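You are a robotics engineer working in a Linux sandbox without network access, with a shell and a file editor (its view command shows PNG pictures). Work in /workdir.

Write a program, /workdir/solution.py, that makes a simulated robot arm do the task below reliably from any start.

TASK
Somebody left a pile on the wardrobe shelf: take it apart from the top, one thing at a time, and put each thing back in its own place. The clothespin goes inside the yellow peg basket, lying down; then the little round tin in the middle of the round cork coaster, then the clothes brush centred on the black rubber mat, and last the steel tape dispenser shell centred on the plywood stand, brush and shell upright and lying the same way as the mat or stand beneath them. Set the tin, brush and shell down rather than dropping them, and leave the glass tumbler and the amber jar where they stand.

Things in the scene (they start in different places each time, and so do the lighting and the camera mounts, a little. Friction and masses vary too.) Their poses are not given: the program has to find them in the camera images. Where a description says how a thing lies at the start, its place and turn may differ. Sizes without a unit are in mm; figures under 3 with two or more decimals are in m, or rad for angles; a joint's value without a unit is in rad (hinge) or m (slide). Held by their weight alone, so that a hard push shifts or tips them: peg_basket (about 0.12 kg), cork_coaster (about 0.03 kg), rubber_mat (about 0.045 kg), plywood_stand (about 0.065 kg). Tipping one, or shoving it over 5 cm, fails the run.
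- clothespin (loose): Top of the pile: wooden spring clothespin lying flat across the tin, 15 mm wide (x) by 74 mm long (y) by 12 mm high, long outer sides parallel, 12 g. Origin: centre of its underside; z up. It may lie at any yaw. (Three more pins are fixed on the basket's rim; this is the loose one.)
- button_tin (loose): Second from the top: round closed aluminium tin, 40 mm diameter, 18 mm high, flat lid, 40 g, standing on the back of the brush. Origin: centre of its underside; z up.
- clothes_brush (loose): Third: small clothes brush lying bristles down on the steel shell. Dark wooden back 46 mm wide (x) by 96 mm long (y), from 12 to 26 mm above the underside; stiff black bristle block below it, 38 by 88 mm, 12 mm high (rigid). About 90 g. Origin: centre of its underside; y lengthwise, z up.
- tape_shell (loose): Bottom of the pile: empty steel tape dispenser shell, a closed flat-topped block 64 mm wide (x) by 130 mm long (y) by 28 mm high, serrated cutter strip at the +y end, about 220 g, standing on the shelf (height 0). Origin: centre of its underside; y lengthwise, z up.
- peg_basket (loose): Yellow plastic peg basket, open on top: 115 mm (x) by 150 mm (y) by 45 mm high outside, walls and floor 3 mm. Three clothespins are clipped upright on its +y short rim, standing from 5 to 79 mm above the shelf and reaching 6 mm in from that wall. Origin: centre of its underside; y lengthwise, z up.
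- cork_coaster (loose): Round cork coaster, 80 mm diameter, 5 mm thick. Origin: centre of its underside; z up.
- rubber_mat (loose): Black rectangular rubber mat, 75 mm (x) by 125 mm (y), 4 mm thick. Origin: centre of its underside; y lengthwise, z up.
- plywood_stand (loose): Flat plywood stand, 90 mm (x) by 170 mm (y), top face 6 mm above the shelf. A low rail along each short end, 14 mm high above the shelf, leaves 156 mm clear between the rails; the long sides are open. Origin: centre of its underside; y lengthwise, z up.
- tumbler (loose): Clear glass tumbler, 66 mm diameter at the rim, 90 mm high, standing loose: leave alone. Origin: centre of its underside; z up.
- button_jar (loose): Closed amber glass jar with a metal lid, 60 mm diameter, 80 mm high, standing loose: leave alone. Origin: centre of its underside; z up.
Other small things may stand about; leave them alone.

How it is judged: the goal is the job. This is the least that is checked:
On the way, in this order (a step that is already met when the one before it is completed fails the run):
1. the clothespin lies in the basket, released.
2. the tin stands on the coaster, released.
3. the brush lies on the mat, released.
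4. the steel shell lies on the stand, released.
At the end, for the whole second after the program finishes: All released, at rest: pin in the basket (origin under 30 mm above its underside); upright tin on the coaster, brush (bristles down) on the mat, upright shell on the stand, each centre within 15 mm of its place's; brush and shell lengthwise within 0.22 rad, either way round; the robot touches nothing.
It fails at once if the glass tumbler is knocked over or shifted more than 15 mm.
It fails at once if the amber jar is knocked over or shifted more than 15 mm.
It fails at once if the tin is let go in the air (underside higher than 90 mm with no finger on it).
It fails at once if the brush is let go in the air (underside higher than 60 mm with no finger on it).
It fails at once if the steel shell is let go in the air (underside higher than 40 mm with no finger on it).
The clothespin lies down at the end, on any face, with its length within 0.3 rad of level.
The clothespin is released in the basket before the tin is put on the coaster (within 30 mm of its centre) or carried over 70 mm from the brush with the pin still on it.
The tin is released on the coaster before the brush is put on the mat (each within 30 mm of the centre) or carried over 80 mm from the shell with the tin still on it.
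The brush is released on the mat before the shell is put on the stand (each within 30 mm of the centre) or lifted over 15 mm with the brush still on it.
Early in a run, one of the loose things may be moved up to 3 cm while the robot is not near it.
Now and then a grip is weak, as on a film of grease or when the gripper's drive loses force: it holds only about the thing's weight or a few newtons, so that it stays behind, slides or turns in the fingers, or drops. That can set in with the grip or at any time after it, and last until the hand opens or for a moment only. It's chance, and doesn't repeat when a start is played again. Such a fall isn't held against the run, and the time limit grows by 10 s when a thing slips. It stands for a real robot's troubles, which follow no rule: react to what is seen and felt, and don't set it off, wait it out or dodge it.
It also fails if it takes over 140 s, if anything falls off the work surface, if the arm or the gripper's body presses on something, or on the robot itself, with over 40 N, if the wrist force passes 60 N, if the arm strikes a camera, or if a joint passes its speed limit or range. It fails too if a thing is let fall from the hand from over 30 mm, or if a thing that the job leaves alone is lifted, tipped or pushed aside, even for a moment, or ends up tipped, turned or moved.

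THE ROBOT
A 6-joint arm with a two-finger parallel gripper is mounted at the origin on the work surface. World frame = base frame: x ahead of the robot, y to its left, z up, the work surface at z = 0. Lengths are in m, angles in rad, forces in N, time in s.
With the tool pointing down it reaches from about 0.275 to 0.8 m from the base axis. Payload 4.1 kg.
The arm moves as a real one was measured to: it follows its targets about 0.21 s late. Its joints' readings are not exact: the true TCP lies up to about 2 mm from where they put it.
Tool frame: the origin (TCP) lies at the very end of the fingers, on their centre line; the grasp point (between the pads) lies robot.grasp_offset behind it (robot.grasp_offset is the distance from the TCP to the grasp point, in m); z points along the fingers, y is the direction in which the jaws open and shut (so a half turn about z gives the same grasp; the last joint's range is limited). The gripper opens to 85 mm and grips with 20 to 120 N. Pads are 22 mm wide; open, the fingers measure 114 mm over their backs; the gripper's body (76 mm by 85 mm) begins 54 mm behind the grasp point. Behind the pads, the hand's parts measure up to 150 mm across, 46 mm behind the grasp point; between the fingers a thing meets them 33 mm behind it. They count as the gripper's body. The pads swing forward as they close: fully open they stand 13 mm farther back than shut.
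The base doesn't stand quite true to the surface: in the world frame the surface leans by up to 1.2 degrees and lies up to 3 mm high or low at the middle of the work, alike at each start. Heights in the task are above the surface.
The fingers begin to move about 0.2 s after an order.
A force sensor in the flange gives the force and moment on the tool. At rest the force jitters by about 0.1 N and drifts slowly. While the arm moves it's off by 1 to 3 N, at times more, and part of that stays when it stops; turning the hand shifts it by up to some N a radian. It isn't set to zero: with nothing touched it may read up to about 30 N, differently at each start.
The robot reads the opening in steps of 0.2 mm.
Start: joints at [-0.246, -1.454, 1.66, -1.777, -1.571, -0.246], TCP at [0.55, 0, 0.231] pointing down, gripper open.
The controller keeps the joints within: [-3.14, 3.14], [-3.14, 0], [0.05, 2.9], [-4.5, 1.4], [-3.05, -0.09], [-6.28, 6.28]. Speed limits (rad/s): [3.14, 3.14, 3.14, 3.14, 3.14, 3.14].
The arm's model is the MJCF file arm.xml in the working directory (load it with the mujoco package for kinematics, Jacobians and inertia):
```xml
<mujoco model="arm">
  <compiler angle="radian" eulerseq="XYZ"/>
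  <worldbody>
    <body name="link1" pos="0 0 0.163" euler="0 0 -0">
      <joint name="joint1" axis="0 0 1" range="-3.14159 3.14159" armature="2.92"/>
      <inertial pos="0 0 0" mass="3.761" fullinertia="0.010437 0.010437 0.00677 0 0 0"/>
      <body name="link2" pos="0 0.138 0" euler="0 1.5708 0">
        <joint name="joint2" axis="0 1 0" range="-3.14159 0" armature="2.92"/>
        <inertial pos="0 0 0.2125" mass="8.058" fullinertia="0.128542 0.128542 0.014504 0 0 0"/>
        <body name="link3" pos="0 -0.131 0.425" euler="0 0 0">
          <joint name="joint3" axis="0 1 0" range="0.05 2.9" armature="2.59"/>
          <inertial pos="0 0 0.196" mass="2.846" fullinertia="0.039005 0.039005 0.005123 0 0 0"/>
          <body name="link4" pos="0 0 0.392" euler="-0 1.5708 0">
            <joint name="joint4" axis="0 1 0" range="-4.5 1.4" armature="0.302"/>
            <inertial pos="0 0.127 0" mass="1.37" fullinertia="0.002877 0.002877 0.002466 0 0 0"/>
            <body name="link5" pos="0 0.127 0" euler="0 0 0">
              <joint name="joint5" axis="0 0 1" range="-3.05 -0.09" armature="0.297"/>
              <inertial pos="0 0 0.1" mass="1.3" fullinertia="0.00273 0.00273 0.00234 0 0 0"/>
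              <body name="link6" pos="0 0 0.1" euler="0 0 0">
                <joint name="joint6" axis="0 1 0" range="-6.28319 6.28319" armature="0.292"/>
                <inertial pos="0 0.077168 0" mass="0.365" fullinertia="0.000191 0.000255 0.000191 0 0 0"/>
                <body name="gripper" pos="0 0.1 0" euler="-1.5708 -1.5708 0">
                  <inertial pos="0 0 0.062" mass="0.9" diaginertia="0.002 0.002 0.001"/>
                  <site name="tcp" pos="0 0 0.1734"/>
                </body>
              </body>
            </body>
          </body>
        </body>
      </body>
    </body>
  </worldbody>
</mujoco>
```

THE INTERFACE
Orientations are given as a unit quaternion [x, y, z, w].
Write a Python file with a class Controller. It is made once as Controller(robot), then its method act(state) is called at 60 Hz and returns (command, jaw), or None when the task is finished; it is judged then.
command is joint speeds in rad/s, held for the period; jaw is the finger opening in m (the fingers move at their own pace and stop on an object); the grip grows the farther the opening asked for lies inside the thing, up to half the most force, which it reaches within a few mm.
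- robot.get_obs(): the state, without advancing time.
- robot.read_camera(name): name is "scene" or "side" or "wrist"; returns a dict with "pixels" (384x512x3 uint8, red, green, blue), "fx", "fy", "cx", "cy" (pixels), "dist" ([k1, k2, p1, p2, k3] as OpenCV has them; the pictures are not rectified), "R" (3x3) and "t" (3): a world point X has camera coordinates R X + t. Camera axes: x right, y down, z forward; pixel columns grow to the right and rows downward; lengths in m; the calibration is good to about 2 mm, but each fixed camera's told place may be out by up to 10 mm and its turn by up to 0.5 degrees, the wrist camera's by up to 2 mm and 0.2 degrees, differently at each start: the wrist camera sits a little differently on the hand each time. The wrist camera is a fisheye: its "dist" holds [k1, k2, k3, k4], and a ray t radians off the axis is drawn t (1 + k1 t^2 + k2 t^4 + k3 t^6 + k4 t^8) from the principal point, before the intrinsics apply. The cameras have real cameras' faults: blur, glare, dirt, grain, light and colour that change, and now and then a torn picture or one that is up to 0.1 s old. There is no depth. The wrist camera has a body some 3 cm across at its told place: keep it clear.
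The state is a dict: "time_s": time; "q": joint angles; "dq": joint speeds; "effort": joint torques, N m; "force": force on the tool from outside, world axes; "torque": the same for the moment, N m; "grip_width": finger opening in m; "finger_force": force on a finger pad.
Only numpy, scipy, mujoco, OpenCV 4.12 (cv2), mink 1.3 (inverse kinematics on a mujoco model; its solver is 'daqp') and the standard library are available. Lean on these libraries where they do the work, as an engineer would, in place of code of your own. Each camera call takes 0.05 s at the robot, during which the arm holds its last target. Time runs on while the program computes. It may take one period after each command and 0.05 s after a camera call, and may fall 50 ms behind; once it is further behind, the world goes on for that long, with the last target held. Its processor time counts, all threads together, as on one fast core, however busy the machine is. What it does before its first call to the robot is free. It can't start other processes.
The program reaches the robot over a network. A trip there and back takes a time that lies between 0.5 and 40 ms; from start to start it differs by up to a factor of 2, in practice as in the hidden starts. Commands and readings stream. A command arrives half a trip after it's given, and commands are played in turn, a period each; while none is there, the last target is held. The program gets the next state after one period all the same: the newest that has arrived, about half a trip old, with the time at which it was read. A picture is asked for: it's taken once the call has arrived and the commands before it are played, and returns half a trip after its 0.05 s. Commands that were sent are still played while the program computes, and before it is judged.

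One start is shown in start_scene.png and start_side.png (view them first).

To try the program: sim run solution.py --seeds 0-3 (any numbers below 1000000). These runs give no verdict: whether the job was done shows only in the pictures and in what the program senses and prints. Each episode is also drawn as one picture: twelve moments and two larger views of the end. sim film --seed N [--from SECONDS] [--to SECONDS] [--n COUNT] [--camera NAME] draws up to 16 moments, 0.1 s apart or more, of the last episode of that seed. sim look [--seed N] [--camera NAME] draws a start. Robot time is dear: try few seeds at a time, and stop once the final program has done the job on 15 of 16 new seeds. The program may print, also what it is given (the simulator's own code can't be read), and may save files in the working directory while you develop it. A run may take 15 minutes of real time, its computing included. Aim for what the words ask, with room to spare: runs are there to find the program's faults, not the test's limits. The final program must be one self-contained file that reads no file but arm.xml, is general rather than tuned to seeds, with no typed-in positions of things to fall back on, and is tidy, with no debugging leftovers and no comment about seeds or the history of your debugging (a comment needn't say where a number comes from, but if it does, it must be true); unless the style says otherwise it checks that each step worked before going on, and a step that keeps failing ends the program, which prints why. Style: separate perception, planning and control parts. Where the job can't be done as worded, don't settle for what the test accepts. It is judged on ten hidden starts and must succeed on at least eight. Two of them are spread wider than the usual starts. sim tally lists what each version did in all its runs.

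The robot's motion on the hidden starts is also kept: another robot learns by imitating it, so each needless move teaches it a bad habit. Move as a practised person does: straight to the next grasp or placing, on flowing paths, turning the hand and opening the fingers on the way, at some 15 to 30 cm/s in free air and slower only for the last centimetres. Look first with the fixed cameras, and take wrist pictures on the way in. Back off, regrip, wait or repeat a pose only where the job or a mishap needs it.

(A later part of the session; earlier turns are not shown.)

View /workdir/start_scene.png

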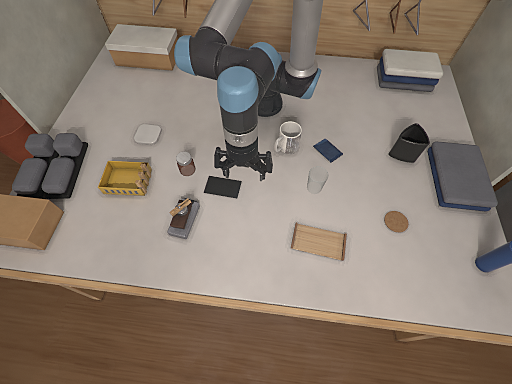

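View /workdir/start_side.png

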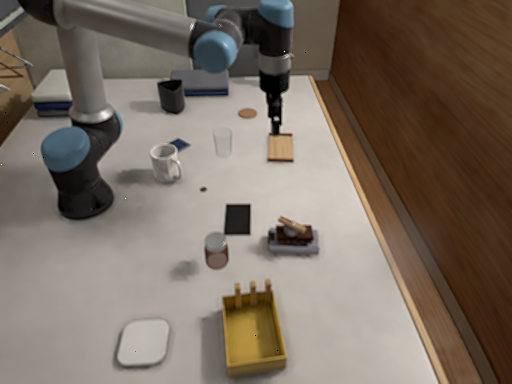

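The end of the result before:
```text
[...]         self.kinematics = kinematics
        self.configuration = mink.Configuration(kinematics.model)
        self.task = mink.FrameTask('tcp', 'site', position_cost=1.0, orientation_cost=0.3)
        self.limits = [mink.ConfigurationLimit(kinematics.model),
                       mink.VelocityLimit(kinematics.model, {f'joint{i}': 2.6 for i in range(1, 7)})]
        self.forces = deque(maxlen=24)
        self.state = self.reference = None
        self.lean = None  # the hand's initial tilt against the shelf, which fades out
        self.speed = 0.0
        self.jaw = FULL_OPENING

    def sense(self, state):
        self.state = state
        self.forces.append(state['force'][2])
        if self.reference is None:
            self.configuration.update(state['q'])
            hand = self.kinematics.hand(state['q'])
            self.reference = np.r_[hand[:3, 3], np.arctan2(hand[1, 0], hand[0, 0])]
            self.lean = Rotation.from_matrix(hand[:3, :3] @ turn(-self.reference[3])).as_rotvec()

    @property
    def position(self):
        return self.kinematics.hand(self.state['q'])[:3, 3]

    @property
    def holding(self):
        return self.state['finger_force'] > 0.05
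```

```bash
cd /workdir && export OMP_NUM_THREADS=1 && cat > dev/t14.py <<'E'
exec(open('dev/t7.py').read().split('if __name__==')[0])
st,d=start(7014);e=Eyes(R(d),K);e.survey(st);T=e.things
for k,t in T.items():print(k,(t.pose*[1e3,1e3,1]).round(2))
L,SH,F=load(7014)
for f in F:
    if 'pose' in f and f['name'] in('tumbler','shell') and f['shot']>2: print(round(SH[f['shot']][1]['time_s'],1),SH[f['shot']][0],f['name'],'q%.2f s%.2f'%(f['q'],f['seen']),(f['pose']*[1e3,1e3,1]).round(2),f['reach'])
print('local',T['shell'].local(T['tumbler'].pose))
f0=L[0]['force']
for l in L[::6]:
    if 22<l['time_s']<28:
        h=K.hand(l['q']);p=np.r_[h[:3,3],np.arctan2(h[1,0],h[0,0])]
        print(round(l['time_s'],2),(p*[1e3,1e3,1e3,1]).round(2),round(l['grip_width'],4),(l['force']-f0).round(1),(l['torque']-L[0]['torque']).round(2),(transform(np.linalg.inv(h),np.r_[T['tumbler'].pose[:2],.09])*1e3).round(1),(clearances([p],body_points(l['grip_width']),[T['tumbler']])*1e3).round(1))
E
python dev/t14.py; python dev/an.py 7014 21 29 >/dev/null
```

View /workdir/pics/m0.png

```text
basket [ 438.12 -301.92    1.45]
stand [450.   464.78  -1.47]
coaster [434.76 -61.16   0.  ]
mat [ 599.39 -197.6    -1.65]
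pin [ 5.3831e+02  1.4664e+02 -4.2000e-01]
tin [ 5.3831e+02  1.4664e+02 -4.2000e-01]
brush [543.24 151.39   0.94]
shell [539.64 157.28   0.96]
jar [ 304.41 -258.      0.  ]
tumbler [472.6  222.15   0.  ]
3.6 scene tumbler q0.40 s0.30 [470.41 221.3    0.  ] 0.002
7.6 scene tumbler q0.34 s1.00 [466.05 222.75   0.  ] 0.002
11.4 scene tumbler q0.42 s0.48 [467.5 224.2   0. ] 0.002
14.4 scene tumbler q0.32 s1.00 [468.95 221.3    0.  ] 0.002
16.3 wrist shell q0.73 s0.75 [531.   144.31   0.99] 0.02
18.0 scene tumbler q0.53 s0.19 [468.95 221.3    0.  ] 0.002
21.6 scene tumbler q0.41 s1.00 [467.5 221.3   0. ] 0.002
23.7 wrist shell q1.04 s0.90 [540.19 159.1    1.01] 0.045
24.1 wrist shell q1.08 s1.00 [540.19 159.1    1.  ] 0.025
24.6 wrist shell q1.01 s1.00 [538.91 157.82   1.02] 0.04
24.6 wrist shell q1.01 s1.00 [539.23 158.     1.02] 0.04
24.6 wrist shell q1.01 s1.00 [539.23 158.     1.02] 0.04
25.1 wrist shell q1.00 s1.00 [539.74 158.26   1.  ] 0.045
25.5 wrist shell q1.02 s1.00 [539.24 157.76   1.02] 0.025
27.3 scene tumbler q0.36 s0.60 [468.95 224.2    0.  ] 0.002
27.6 wrist shell q1.11 s0.38 [540.68 158.48  -2.12] 0.004
31.5 wrist shell q0.91 s0.44 [457.82 474.12  -1.5 ] 0.012
local [0.01454523 0.09214136]
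22.07 [ 600.86 -207.87   12.57   -1.64] 0.0559 [ 0.7 -4.4 -0.2] [-0.06  0.11  0.11] [-420.2 -157.6   77.3] [[367.9]]
22.17 [ 600.77 -207.85   16.08   -1.64] 0.0559 [ 1.3 -4.6 -1.3] [-0.06  0.1   0.1 ] [-420.2 -157.6   73.7] [[368.2]]
22.27 [ 600.78 -207.66   25.89   -1.64] 0.0559 [ 0.8 -4.6 -1.4] [-0.09  0.1   0.11] [-419.9 -157.7   63.7] [[369.3]]
22.37 [ 600.63 -205.49   43.03   -1.64] 0.0559 [ 2.9 -5.9 -0.7] [-0.16  0.08  0.09] [-417.3 -158.5   46.7] [[369.8]]
22.47 [ 599.83 -197.63   64.22   -1.65] 0.0559 [ 1.8 -4.6 -0.9] [-0.18  0.08  0.1 ] [-408.1 -160.8   25.7] [[366.4]]
22.57 [ 597.99 -182.83   84.08   -1.67] 0.0665 [ 1.8 -3.8  0.8] [-0.16  0.09  0.11] [-390.9 -164.1    6.1] [[354.]]
22.67 [ 595.21 -162.15   98.7    -1.69] 0.0777 [ 0.5 -4.2  1.8] [-0.11  0.11  0.1 ] [-366.7 -168.    -8.4] [[333.8]]
22.77 [ 591.79 -137.8   106.58   -1.72] 0.0779 [ 1.1 -5.5  0.3] [-0.08  0.11  0.09] [-338.  -171.9  -16.3] [[309.7]]
22.87 [ 588.05 -111.83  109.93   -1.76] 0.0779 [ 0.3 -4.   0.6] [-0.07  0.12  0.09] [-306.9 -175.2  -19.8] [[283.2]]
22.97 [584.21 -85.3  111.25  -1.8 ] 0.0779 [-1.1 -3.8  0.5] [-0.07  0.11  0.09] [-274.7 -177.6  -21.2] [[255.7]]
23.07 [580.36 -58.61 111.76  -1.84] 0.0779 [-0.4 -6.3 -1.2] [-0.06  0.12  0.07] [-242.1 -178.3  -21.7] [[228.2]]
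23.17 [576.51 -31.9  111.94  -1.88] 0.0779 [ 0.2 -5.9 -1.5] [-0.07  0.13  0.07] [-209.7 -177.   -21.9] [[201.1]]
23.27 [572.66  -5.18 112.    -1.93] 0.0779 [ 0.4 -6.1  0.1] [-0.06  0.13  0.06] [-177.9 -173.4  -22. ] [[174.7]]
23.37 [568.81  21.57 112.02  -1.97] 0.0779 [ 1.3 -6.3 -1.2] [-0.06  0.13  0.05] [-146.8 -167.1  -22. ] [[149.7]]
23.47 [565.    48.37 112.07  -2.02] 0.0779 [ 0.6 -5.  -0.1] [-0.06  0.13  0.04] [-116.9 -158.3  -22.1] [[123.6]]
23.57 [561.08  75.3  112.01  -2.06] 0.0779 [ 1.  -4.4 -1.1] [-0.05  0.13  0.03] [ -88.4 -146.9  -22. ] [[97.6]]
23.67 [557.19 102.23 112.01  -2.09] 0.0779 [ 1.2 -5.   0.5] [-0.02  0.14  0.03] [ -61.6 -133.2  -22. ] [[73.2]]
23.82 [552.1  135.65 111.98  -2.13] 0.0779 [ 0.3 -5.1  0.9] [0.05 0.17 0.01] [ -30.9 -113.4  -22. ] [[47.8]]
23.92 [550.12 149.74 109.1   -2.15] 0.0779 [ 0.2 -5.2  1.4] [0.03 0.15 0.  ] [ -18.6 -104.4  -19. ] [[38.]]
24.02 [549.22 159.71  98.54  -2.15] 0.0779 [-0.6 -5.3  2.3] [0.02 0.17 0.  ] [-10.5 -98.3  -8.5] [[25.7]]
24.18 [548.82 168.68  68.67  -2.14] 0.0779 [-0.1 -5.2 -0.6] [-0.    0.16  0.01] [ -4.1 -93.   21.3] [[12.7]]
24.27 [548.74 170.81  53.54  -2.14] 0.0779 [ 0.2 -5.1  0.3] [-0.01  0.14  0.01] [ -2.5 -91.8  36.4] [[11.9]]
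24.38 [548.62 171.66  43.32  -2.14] 0.0779 [ 0.6 -5.  -0. ] [-0.02  0.15  0.01] [ -1.7 -91.3  46.6] [[6.]]
24.48 [548.71 172.02  37.19  -2.14] 0.0779 [-0.5 -7.7 18.8] [0.1  1.15 0.13] [ -1.2 -91.1  52.8] [[4.7]]
24.57 [550.2  171.94  37.34  -2.14] 0.0779 [ 0.9 -8.1 15.1] [-0.18  0.82  0.14] [ -0.5 -92.2  53. ] [[6.2]]
24.73 [548.72 172.2   38.46  -2.14] 0.0779 [ 0.6 -5.1 -0.3] [-0.03  0.13 -0.  ] [ -1.  -91.   51.6] [[4.7]]
24.82 [548.47 172.15  39.88  -2.14] 0.0779 [-0.  -5.1 -0.9] [-0.04  0.14  0.  ] [ -1.1 -90.9  50.1] [[4.5]]
24.93 [548.26 171.9   47.03  -2.14] 0.0779 [-0.3 -6.  -1.1] [-0.02  0.12  0.01] [ -1.5 -90.8  42.9] [[8.6]]
25.02 [547.68 170.72  61.7   -2.14] 0.0779 [-0.8 -5.  -1.2] [0.   0.11 0.  ] [ -2.9 -91.   28.2] [[10.9]]
25.12 [546.07 167.48  81.32  -2.14] 0.0779 [ 0.3 -4.5 -0.2] [0.01 0.1  0.01] [ -6.8 -91.3   8.7] [[10.8]]
25.27 [540.64 158.63 102.75  -2.13] 0.0779 [ 0.3 -4.6  0.9] [-0.02  0.13  0.01] [-17.5 -91.4 -12.7] [[25.6]]
25.38 [536.59 152.31 106.21  -2.13] 0.0779 [ 0.3 -5.   1.5] [-0.04  0.15  0.01] [-25.2 -91.3 -16.1] [[29.4]]
25.48 [532.96 146.57  99.1   -2.13] 0.0779 [ 0.9 -5.6  2.1] [-0.05  0.16  0.01] [-31.9 -91.3  -9. ] [[24.5]]
25.63 [529.2  140.91  70.57  -2.14] 0.0779 [-0.  -6.3 -1. ] [-0.06  0.18  0.01] [-38.1 -91.4  19.4] [[17.7]]
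25.73 [528.06 139.38  55.08  -2.14] 0.0779 [ 0.6 -5.8 -0.2] [-0.05  0.14  0.  ] [-40.1 -91.2  34.9] [[17.7]]
25.83 [527.39 138.53  44.3   -2.13] 0.0779 [ 1.1 -5.3  0.6] [-0.04  0.14  0.01] [-41.7 -90.9  45.7] [[10.1]]
25.93 [527.14 138.12  37.76  -2.13] 0.0779 [-0.3 -5.6  0.7] [-0.02  0.15  0.  ] [-42.6 -90.7  52.2] [[8.2]]
26.03 [527.06 137.95  33.22  -2.12] 0.0779 [ 0.4 -4.8  0.4] [-0.03  0.15  0.01] [-43.  -90.6  56.8] [[3.7]]
26.13 [527.   137.88  29.68  -2.12] 0.0779 [ 0.  -5.3  0.2] [-0.02  0.15  0.01] [-43.1 -90.6  60.3] [[0.1]]
26.23 [526.98 137.85  26.65  -2.12] 0.0779 [ 0.1 -4.8  0.1] [-0.03  0.15  0.02] [-43.2 -90.5  63.3] [[-2.9]]
26.33 [526.97 137.85  23.93  -2.12] 0.0779 [ 0.4 -5.4  0. ] [-0.04  0.15  0.01] [-43.2 -90.5  66.1] [[-3.9]]
26.43 [526.97 137.84  21.44  -2.12] 0.0779 [ 0.6 -5.2  0.7] [-0.02  0.13  0.02] [-43.2 -90.5  68.6] [[-3.9]]
26.53 [526.96 137.85  19.12  -2.12] 0.0779 [ 0.5 -5.5  0.9] [-0.03  0.15  0.01] [-43.2 -90.5  70.9] [[-3.9]]
26.63 [526.96 137.84  16.96  -2.12] 0.0779 [ 0.  -5.3  0.3] [-0.03  0.16  0.01] [-43.2 -90.5  73. ] [[-3.9]]
26.73 [526.96 137.84  14.93  -2.12] 0.0779 [ 0.5 -5.2  0.6] [-0.03  0.14  0.01] [-43.2 -90.5  75.1] [[-3.9]]
26.83 [526.96 137.84  13.05  -2.12] 0.0779 [ 0.1 -5.4  0.8] [-0.02  0.14  0.01] [-43.2 -90.5  76.9] [[-3.9]]
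26.93 [526.96 137.84  11.29  -2.12] 0.0779 [ 0.6 -5.4  0.6] [-0.04  0.14  0.02] [-43.2 -90.5  78.7] [[-3.9]]
27.03 [526.96 137.83   9.63  -2.12] 0.0779 [ 0.3 -5.9  0.7] [-0.03  0.15  0.01] [-43.2 -90.5  80.4] [[-3.9]]
27.13 [526.96 137.83   8.09  -2.12] 0.0779 [ 0.3 -5.5  0.7] [-0.04  0.15  0.01] [-43.2 -90.5  81.9] [[-3.9]]
27.23 [526.96 137.83   6.65  -2.12] 0.0779 [ 0.3 -6.   0.6] [-0.04  0.14  0.01] [-43.2 -90.5  83.4] [[-3.9]]
27.38 [526.95 137.83   4.83  -2.12] 0.0779 [ 0.3 -5.6  0.4] [-0.04  0.15  0.02] [-43.3 -90.5  85.2] [[-3.9]]
27.48 [526.95 137.83   4.24  -2.12] 0.0746 [ 0.3 -5.4  0.3] [-0.04  0.13  0.01] [-43.3 -90.5  85.8] [[-2.8]]
27.58 [527.53 137.84   4.63  -2.12] 0.0627 [ 2.6 -5.3  5.3] [-0.08 -0.25 -0.02] [-43.  -90.9  85.5] [[1.4]]
27.73 [527.59 137.85   4.63  -2.12] 0.0627 [-0.9 -6.  12.1] [0.05 0.74 0.02] [-43.  -90.9  85.5] [[1.4]]
27.83 [527.12 137.82   4.78  -2.12] 0.0627 [ 0.1 -4.9 -2.4] [-0.04  0.1  -0.  ] [-43.2 -90.6  85.2] [[1.3]]
27.93 [526.62 137.79   8.74  -2.12] 0.0627 [-0.6 -5.3 -3.8] [-0.05  0.15  0.01] [-43.4 -90.3  81.2] [[1.2]]
```

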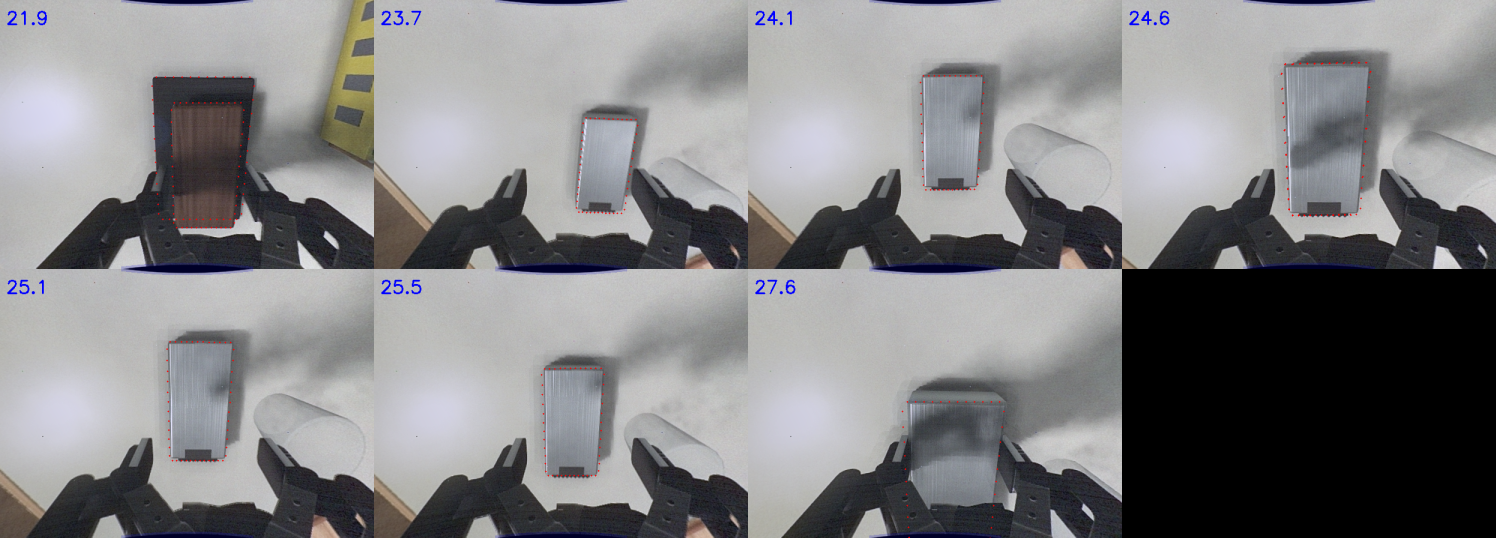

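```bash
cd /workdir && export OMP_NUM_THREADS=1 && cat > dev/t15.py <<'E'
exec(open('dev/t7.py').read().split('if __name__==')[0])
from multiprocessing import Pool
import glob,re
def one(s):
    st,d=start(s);e=Eyes(R(d),K);e.survey(st);return s,e.things
with Pool(4) as p: r=dict(p.map(one,list(range(100,148))+list(range(24))+list(range(30,37))+[40,41,42,43,50,51,52,53,7014]))
pickle.dump({s:{k:(t.pose,t.base) for k,t in T.items()} for s,T in r.items()},open('data/things.pkl','wb'))
for b in BYSTANDERS:
  for n in('shell','stand','mat','coaster','basket'):
    x=sorted((round(float(T[n].outside(T[b].pose)-T[b].shape.width/2)*1e3),s,np.abs(T[n].local(T[b].pose)*1e3).round().tolist()) for s,T in r.items())
    print(b,n,x[:6],'median',x[len(x)//2][0])
def two(s):
    L,SH,F0=load(s);rr=R({x[0]:x[2] for x in SH[:3]});e=Eyes(rr,K);e.survey(SH[0][1]);out=[]
    for n,st,sh,k in SH[3:]:
        if n!='wrist' or k==0: continue
        rr.d={'wrist':sh};v,h=e.look('wrist',st);t=e.things['tumbler']
        if np.linalg.norm(h[:2,3]-t.pose[:2])<.18 and v.coverage(t.shape,t.frame[:3,3],np.eye(3))[0]>.6:
            t0=time.process_time();f=fit_thing(v,t,.02,0,2.);out.append('%.1f z%d q%.2f s%.2f %s %dms'%(st['time_s'],h[2,3]*1e3,f.quality,f.seen,((f.pose-t.pose)[:2]*1e3).round(),(time.process_time()-t0)*1e3))
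    return s,out
import time
seeds=[int(re.findall(r'\d+',fn)[0]) for fn in glob.glob('data/run*.pkl')]
with Pool(4) as p:
    for s,o in p.map(two,seeds):
        if o: print(s,' | '.join(o[:7]))
E
python dev/t15.py
```

```text
jar shell [(36, 124, [131.0, 42.0]), (40, 19, [135.0, 1.0]), (40, 130, [38.0, 102.0]), (41, 23, [132.0, 57.0]), (48, 14, [23.0, 110.0]), (52, 121, [128.0, 85.0])] median 153
jar stand [(13, 128, [123.0, 65.0]), (27, 4, [142.0, 23.0]), (33, 11, [148.0, 16.0]), (35, 51, [89.0, 110.0]), (35, 100, [91.0, 109.0]), (37, 13, [152.0, 4.0])] median 163
jar mat [(28, 42, [119.0, 49.0]), (30, 8, [80.0, 95.0]), (31, 4, [45.0, 98.0]), (31, 16, [29.0, 98.0]), (34, 106, [127.0, 27.0]), (43, 41, [0.0, 111.0])] median 271
jar coaster [(27, 33, [40.0, 89.0]), (35, 4, [104.0, 14.0]), (36, 40, [34.0, 100.0]), (52, 42, [114.0, 43.0]), (54, 132, [118.0, 39.0]), (58, 36, [126.0, 21.0])] median 205
jar basket [(28, 114, [133.0, 42.0]), (33, 15, [84.0, 119.0]), (34, 16, [139.0, 64.0]), (34, 146, [139.0, 25.0]), (36, 133, [141.0, 51.0]), (38, 52, [137.0, 86.0])] median 148
tumbler shell [(27, 7014, [15.0, 92.0]), (45, 2, [107.0, 98.0]), (47, 7, [49.0, 112.0]), (47, 22, [120.0, 90.0]), (60, 50, [7.0, 125.0]), (67, 52, [39.0, 132.0])] median 233
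tumbler stand [(23, 52, [141.0, 15.0]), (25, 43, [143.0, 17.0]), (27, 115, [143.0, 59.0]), (35, 120, [17.0, 113.0]), (35, 143, [142.0, 83.0]), (38, 134, [156.0, 18.0])] median 184
tumbler mat [(32, 100, [127.0, 21.0]), (33, 121, [127.0, 50.0]), (34, 33, [128.0, 54.0]), (38, 114, [110.0, 90.0]), (39, 109, [115.0, 86.0]), (40, 52, [10.0, 110.0])] median 196
tumbler coaster [(41, 7, [100.0, 54.0]), (45, 138, [67.0, 97.0]), (46, 104, [105.0, 56.0]), (49, 125, [5.0, 122.0]), (52, 43, [13.0, 125.0]), (54, 144, [52.0, 116.0])] median 184
tumbler basket [(18, 132, [121.0, 80.0]), (32, 21, [140.0, 30.0]), (32, 22, [140.0, 58.0]), (34, 106, [103.0, 118.0]), (47, 110, [155.0, 2.0]), (54, 13, [14.0, 145.0])] median 177
52 2.3 z157 q1.10 s0.67 [-2. -1.] 13ms | 2.6 z130 q0.59 s1.00 [-2.  1.] 12ms | 9.1 z124 q0.68 s0.67 [-1.  0.] 13ms | 9.4 z120 q0.61 s1.00 [-1.  1.] 12ms | 18.3 z112 q0.70 s0.83 [-2. -2.] 12ms | 27.2 z114 q0.47 s1.00 [-1. -6.] 14ms
30 2.7 z153 q0.64 s1.00 [-8. -4.] 13ms | 5.2 z115 q0.41 s0.65 [-7. -3.] 12ms | 9.1 z122 q0.58 s0.62 [-8. -3.] 12ms | 17.0 z112 q0.65 s0.54 [-9. -1.] 12ms | 24.0 z111 q0.53 s1.00 [-7. -1.] 14ms
129 2.0 z166 q0.87 s1.00 [-2.  7.] 13ms | 2.3 z142 q0.85 s0.54 [-2.  7.] 13ms | 8.7 z124 q0.82 s1.00 [-1.  8.] 12ms
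43 57.8 z116 q0.73 s1.00 [ -1. -10.] 14ms
109 10.1 z112 q0.71 s0.69 [ 1. -9.] 13ms | 17.8 z116 q0.69 s1.00 [ -6. -14.] 13ms | 18.2 z68 q0.49 s0.58 [ -7. -14.] 15ms
7 12.2 z111 q0.58 s0.73 [ 5. -6.] 12ms
120 29.4 z113 q0.54 s1.00 [ 3. 12.] 12ms | 29.7 z82 q0.46 s0.82 [ 2. 11.] 15ms
146 4.3 z150 q0.79 s1.00 [-3. -0.] 15ms | 24.1 z112 q0.82 s0.73 [-3. -0.] 14ms
36 17.7 z117 q0.69 s0.73 [-2. -8.] 13ms
33 17.1 z113 q0.70 s1.00 [-3. -1.] 12ms
41 2.2 z140 q0.78 s0.71 [ 4. -2.] 13ms | 15.1 z124 q0.68 s0.73 [3. 0.] 13ms | 21.8 z116 q0.50 s0.79 [3. 0.] 13ms | 22.9 z169 q0.60 s1.00 [ 3. -0.] 12ms | 24.6 z170 q0.56 s0.78 [ 4. -1.] 14ms
117 14.8 z116 q0.65 s1.00 [3. 2.] 13ms | 15.2 z70 q0.31 s0.38 [-12. -25.] 15ms
40 42.1 z116 q0.43 s0.83 [ -6. -11.] 13ms | 42.6 z109 q0.42 s1.00 [-3. -7.] 14ms | 42.9 z82 q0.68 s0.60 [ -6. -11.] 14ms | 50.1 z111 q0.63 s1.00 [ -4. -12.] 14ms
50 16.0 z100 q0.37 s0.71 [ 2. -5.] 12ms
32 12.6 z112 q0.71 s1.00 [ 5. -5.] 15ms
5 20.4 z117 q0.72 s0.85 [-4. -1.] 14ms
14 28.2 z113 q0.63 s1.00 [ 2. -1.] 12ms
42 20.9 z116 q0.64 s1.00 [-6.  1.] 12ms | 58.8 z116 q0.54 s1.00 [-4.  1.] 12ms | 59.2 z115 q0.51 s0.88 [-4.  1.] 12ms
```

```bash
cd /workdir && export OMP_NUM_THREADS=1 && cp solution.py dev/sol_v7000.py && cat > dev/t16.py <<'E'
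exec(open('dev/an.py').read().split('if __name__')[0])
for s in (7014,120,14):
    L,SH,F=load(s);print(s,[(round(l['time_s']),round(l['grip_width']*1e3),round(l['finger_force'])) for l in L[::70] if l['finger_force']>1])
E
python dev/t16.py; cat dev/ed.py; cat dev/rec_tail.py
python - <<'E'
exec(open('dev/ed.py').read())
edit(
("""        return np.array([[x, y, z] for x in (-half_depth, half_depth) for y, z in profile])""",
 """        return np.array([[x, y, z] for x in (-half_depth, 0, half_depth) for y, z in profile])"""),
("""    links = [(inner, tip + 0.04), (inner + 0.016, tip + 0.04), (inner + 0.034, tip + 0.05),
             (0.07, 0.1), (0.01, 0.09)]
""","""    knuckle = np.array([inner + 0.034, tip + 0.05])
    links = [(inner, tip + 0.04), (inner + 0.016, tip + 0.04), knuckle, (knuckle + (0.07, 0.1)) / 2,
             (0.07, 0.1), (0.01, 0.09)]
"""),
('''def roomiest(poses, costs, body, obstacles):
    """The cheapest hand pose, counting a lack of room as a cost, and its least room to the side."""
    room = clearances(poses, body, obstacles)
    beside = np.array([thing.base + thing.shape.top > poses[0, 2] + 0.01 for thing in obstacles])
    lack = np.maximum(ROOM - room, 0) * beside
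    best = np.argmin(costs + 200 * lack.sum(axis=1) + 10 * (room < 0.002).sum(axis=1))
    return poses[best], room[best, beside].min(initial=np.inf)
''','''def crowding(poses, opening, obstacles):
    """What the lack of room costs at each hand pose; a radian of turning costs 1."""
    room = clearances(poses, body_points(opening), obstacles)
    beside = np.array([thing.base + thing.shape.top > poses[0][2] + 0.01 for thing in obstacles])
    lack = 200 * np.maximum(ROOM - room, 0) + 600 * np.maximum(TIGHT - room, 0)
    return (lack * beside + 10 * (room < 0.002)).sum(axis=1)
'''),
('''def plan_grasp(name, thing, yaw, obstacles):
    """The hand pose and opening for taking a thing, coming from `yaw`, and whether it is hemmed in."""
''','''def plan_grasp(name, thing, place, yaw, obstacles):
    """The hand pose and opening for taking a thing, coming from `yaw`, and whether it is hemmed in.

    A long thing is taken off its middle if the hand needs the room, where it lies or at its place.
    """
'''),
("""    slides = [0] if shape.round else np.linspace(-0.18, 0.18, 7) * shape.length
""","""    slides = [0] if shape.round else np.linspace(-1, 1, 15) * (shape.length / 2 - PAD_MARGIN)
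"""),
("""        costs.append(abs(option - yaw) + 60 * abs(slide) + 250 * rise)
    for opening in (APPROACH_OPENING[name], shape.width + NARROW_GAP):
        pose, room = roomiest(np.array(poses), costs, body_points(opening), obstacles)
        if room > TIGHT:
            break
    return pose, opening, opening < APPROACH_OPENING[name]
""","""        costs.append(abs(option - yaw) + 40 * abs(slide) + 1500 * slide ** 2 + 250 * rise)
    poses = np.array(poses)
    if not shape.round and not place.shape.hollow:
        placed = [carried_along(pose, thing.pose, place.pose) for pose in poses]
        placed += np.array([0, 0, place.shape.seat - thing.base, 0])
        costs += crowding(placed, shape.width + RELEASE_GAP, obstacles)
    openings = APPROACH_OPENING[name], shape.width + NARROW_GAP
    totals = [costs + crowding(poses, opening, obstacles) + extra for opening, extra in zip(openings, (0, 1))]
    narrow, best = divmod(np.argmin(totals), len(poses))
    return poses[best], openings[narrow], bool(narrow)
"""),
("""            along + np.linspace(-0.4, 0.4, 9) if place.shape.hollow else [along])
""","""            along + np.linspace(-0.4, 0.4, 9) if place.shape.hollow else
            [option for option in along + np.pi * np.arange(-1, 2) if abs(option) <= YAW_RANGE])
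"""),
("""    return roomiest(np.array(poses), costs, body_points(shape.width + RELEASE_GAP), obstacles)[0]
""","""    poses = np.array(poses)
    return poses[np.argmin(costs + crowding(poses, shape.width + RELEASE_GAP, obstacles))]
"""),
("""if abs(result) > 1.25 * np.pi else result""","""if abs(result) > YAW_RANGE else result"""),
("""ROOM = 0.018 ""","""PAD_MARGIN = 0.016   # from the middle of the pads to the end of a thing
YAW_RANGE = 1.25 * np.pi
ROOM = 0.018 """),
("""plan_grasp(name, thing, arm.reference[3], others)""","""plan_grasp(name, thing, self.things[PLACES[name]], arm.reference[3], others)"""),
('''    def supports(self, name):''','''    def track_bystanders(self, view):
        """Refines the poses of the jar and the tumbler, where a wrist view shows them from nearby."""
        for name in BYSTANDERS:
            thing = self.things[name]
            near = np.linalg.norm(view.eye[:2] - thing.pose[:2]) < 0.2
            if near and view.coverage(thing.shape, thing.frame[:3, 3], np.eye(3))[0] > 0.6:
                fit = fit_thing(view, thing, 0.02, 0, pull=2.0)
                if fit.seen > 0.6 and fit.quality > self.LEAST_QUALITY:
                    thing.pose, self.in_scene[name] = fit.pose, None

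    def supports(self, name):'''),
("""                self.eyes.track_next(view, name)
""","""                self.eyes.track_next(view, name)
            self.eyes.track_bystanders(view)
"""),
)
E
cat > dev/t13.py <<'E'
exec(open('dev/t7.py').read().split('if __name__==')[0])
from multiprocessing import Pool
import time
D=pickle.load(open('data/things.pkl','rb'))
def one(s):
    T={k:Thing(SHAPES[k],p,b) for k,(p,b) in D[s].items()};out=[];ref=np.array([.55,0,.231,0]);clear=0
    for n in PILE:
        th=T[n];names=[k for k in T if k!=n];O=[T[k] for k in names];pl=T[PLACES[n]]
        t0=time.process_time()
        g,op,hem=plan_grasp(n,th,pl,ref[3],O);B=body_points(op)
        entry=th.base+th.shape.top+.022
        P=plan_path(ref,g,max(clear-ref[2],0),entry-g[2],max(TRAVEL_HEIGHT,entry+.03),B,list(T.values()))
        dt=time.process_time()-t0
        if hem or np.linalg.norm(g[:2]-th.pose[:2])>.001 or dt>.05: print(s,n,hem,np.linalg.norm(g[:2]-th.pose[:2]).round(3),'%.0fms'%(dt*1e3))
        def note(tag,P,B):
            c=clearances(P[::2],B,O).min(0)
            for k,x in zip(names,c):
                if k in BYSTANDERS or k=='basket': out.append((round(x*1e3),s,n,tag,k))
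        note('pick',P[len(P)//2:],B)
        grip=Grip(n,np.r_[(th.pose[:2]-g[:2])@turn(g[3])[:2,:2],th.base-g[2]],1)
        p=plan_placing(grip,pl,g[3],O);B=body_points(th.shape.width,grip)
        if abs(p[3]-g[3])>1.7: print(s,n,'turn',p[3]-g[3])
        P=plan_path(g,p,.012,.055 if n=='pin' else .022,TRAVEL_HEIGHT-grip.origin[2],B,O,[T[b] for b in BYSTANDERS])
        note('carry',P[:-14 if n=='pin' else None],B);note('release',np.array([p]),body_points(th.shape.width+RELEASE_GAP))
        th.pose=np.r_[pl.pose[:2],p[3]];th.base=pl.shape.seat;ref=p;clear=max(th.base+th.shape.top,pl.shape.top)+.004
    return out
with Pool(4) as p: r=sorted(sum(p.map(one,list(D)),[]))
for x in [x for x in r if x[2:]!=('pin','release','basket')][:16]:print(x)
print([x[0] for x in r if x[2:]==('pin','release','basket')][::8])
E
python dev/t13.py
```

```text
7014 [(5, 14, 35), (6, 14, 35), (7, 14, 35), (12, 39, 30), (14, 39, 30), (19, 45, 47), (20, 45, 47), (21, 45, 47), (28, 62, 68), (30, 62, 68), (31, 62, 68)]
120 [(4, 14, 35), (6, 14, 35), (9, 39, 31), (10, 39, 31), (12, 39, 31), (13, 39, 31), (17, 45, 47), (18, 45, 47), (19, 45, 47), (20, 45, 47), (21, 45, 48), (28, 63, 54), (29, 63, 54), (30, 63, 54)]
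14 [(4, 14, 35), (5, 14, 35), (12, 39, 30), (13, 39, 30), (14, 39, 31), (18, 45, 47), (19, 45, 47), (20, 45, 47), (22, 45, 48), (26, 63, 54), (28, 63, 54), (29, 63, 54)]
def edit(*pairs, f='solution.py'):
    s=open(f).read()
    for a,b in pairs:
        assert s.count(a)==1,(s.count(a),a)
        s=s.replace(a,b)
    open(f,'w').write(s)


import pickle as _pk, time as _tm, traceback as _tb
_Base, _ft, _fg = Controller, fit_thing, fit_grip
_LOG = dict(st=[], shots=[], fits=[], ev=[])
def fit_thing(view, guess, reach, swing, pull=0.0):
    f = _ft(view, guess, reach, swing, pull)
    if _LOG['st']:
        _LOG['fits'].append(dict(shot=len(_LOG['shots'])-1, name=[k for k, v in SHAPES.items() if v == guess.shape or v.colour == guess.shape.colour][0], guess=guess.pose.copy(), base=guess.base, pose=f.pose.copy(), q=f.quality, seen=f.seen, fixed=f.fixed, reach=reach))
    return f
def fit_grip(view, hand, grip, reach, swing):
    r = _fg(view, hand, grip, reach, swing)
    _LOG['fits'].append(dict(shot=len(_LOG['shots'])-1, name=grip.name, grip=r, was=(grip.origin.copy(), (round(grip.quality,2),grip.sag)), hand=hand, reach=reach))
    return r
class _R:
    def __init__(s, r, c): s.r, s.c = r, c
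    def read_camera(s, n):
        sh = s.r.read_camera(n); _LOG['shots'].append((n, s.c.arm.state, sh, len(_LOG['st']))); return sh
class Controller(_Base):
    def __init__(s, robot): super().__init__(_R(robot, s))
    def act(s, st):
        t = _tm.process_time()
        try: o = super().act(st)
        except Exception: print(_tb.format_exc()); o = None
        _LOG['st'].append(dict(st, ref=s.arm.reference.copy(), jaw=s.arm.jaw, cpu=_tm.process_time()-t, cmd=None if o is None else o[0]))
        if len(_LOG['st']) == 1:
            s.fn = 'data/r%d.pkl' % _tm.time_ns(); print(s.fn); s.f = open(s.fn, 'wb'); s.n = [0, 0, 0]
        if o is None or len(_LOG['st']) % 6 == 0:
            _pk.dump([_LOG[k][n:] for k, n in zip(('st', 'shots', 'fits'), s.n)], s.f); s.f.flush()
            s.n = [len(_LOG[k]) for k in ('st', 'shots', 'fits')]
        return o
    def report(s, text):
        for n in PILE:
            if text == f'the {n} is in its place':
                a, b = s.things[n], s.things[PLACES[n]]
                text = f'{n} ok {np.linalg.norm(a.pose[:2]-b.pose[:2])*1e3:.1f}mm' + ('' if n in ('pin', 'tin') else f' {wrap(a.pose[2]-b.pose[2]):.2f}')
                print(f"[{s.arm.state['time_s']:.0f}s {text}]", end=' '); return
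        print(); super().report(text)
_br, _sd = Arm.brake, Arm.set_down
def _b(s, r): print(f"<BRAKE {s.state['time_s']:.1f}>", end=' '); yield from _br(s, r)
def _s(s, level, until=never):
    g0 = s.reference[2]-level
    r = yield from _sd(s, level, until)
    g = s.reference[2]-level
    if g0 > .002 or abs(g) > .0012: print(f"<SETDOWN {s.state['time_s']:.1f} from {g0*1e3:.1f} to {g*1e3:.1f}>", end=' ')
    return r
Arm.brake, Arm.set_down = _b, _s
120 shell False 0.007 12ms
102 brush turn 1.8270264168985575
102 shell True 0.0 11ms
14 shell False 0.028 11ms
16 brush False 0.023 11ms
7014 brush True 0.032 12ms
7014 shell False 0.049 11ms
109 shell False 0.049 11ms
4 brush False 0.009 11ms
117 shell True 0.0 11ms
130 shell False 0.021 11ms
7 shell False 0.007 12ms
42 brush turn -1.8899125900192932
(10, 102, 'shell', 'pick', 'basket')
(12, 117, 'shell', 'pick', 'basket')
(12, 7014, 'brush', 'pick', 'tumbler')
(13, 42, 'shell', 'pick', 'jar')
(13, 7014, 'shell', 'pick', 'tumbler')
(14, 120, 'shell', 'release', 'tumbler')
(15, 102, 'shell', 'carry', 'basket')
(15, 109, 'shell', 'pick', 'basket')
(16, 14, 'shell', 'pick', 'jar')
(16, 50, 'shell', 'pick', 'tumbler')
(16, 52, 'brush', 'release', 'tumbler')
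(16, 109, 'brush', 'pick', 'basket')
(16, 109, 'shell', 'carry', 'basket')
(16, 117, 'shell', 'carry', 'basket')
(16, 130, 'shell', 'pick', 'jar')
(16, 7014, 'shell', 'carry', 'tumbler')
[12, 12, 12, 12, 12, 12, 12, 12, 12, 14, 14]
```

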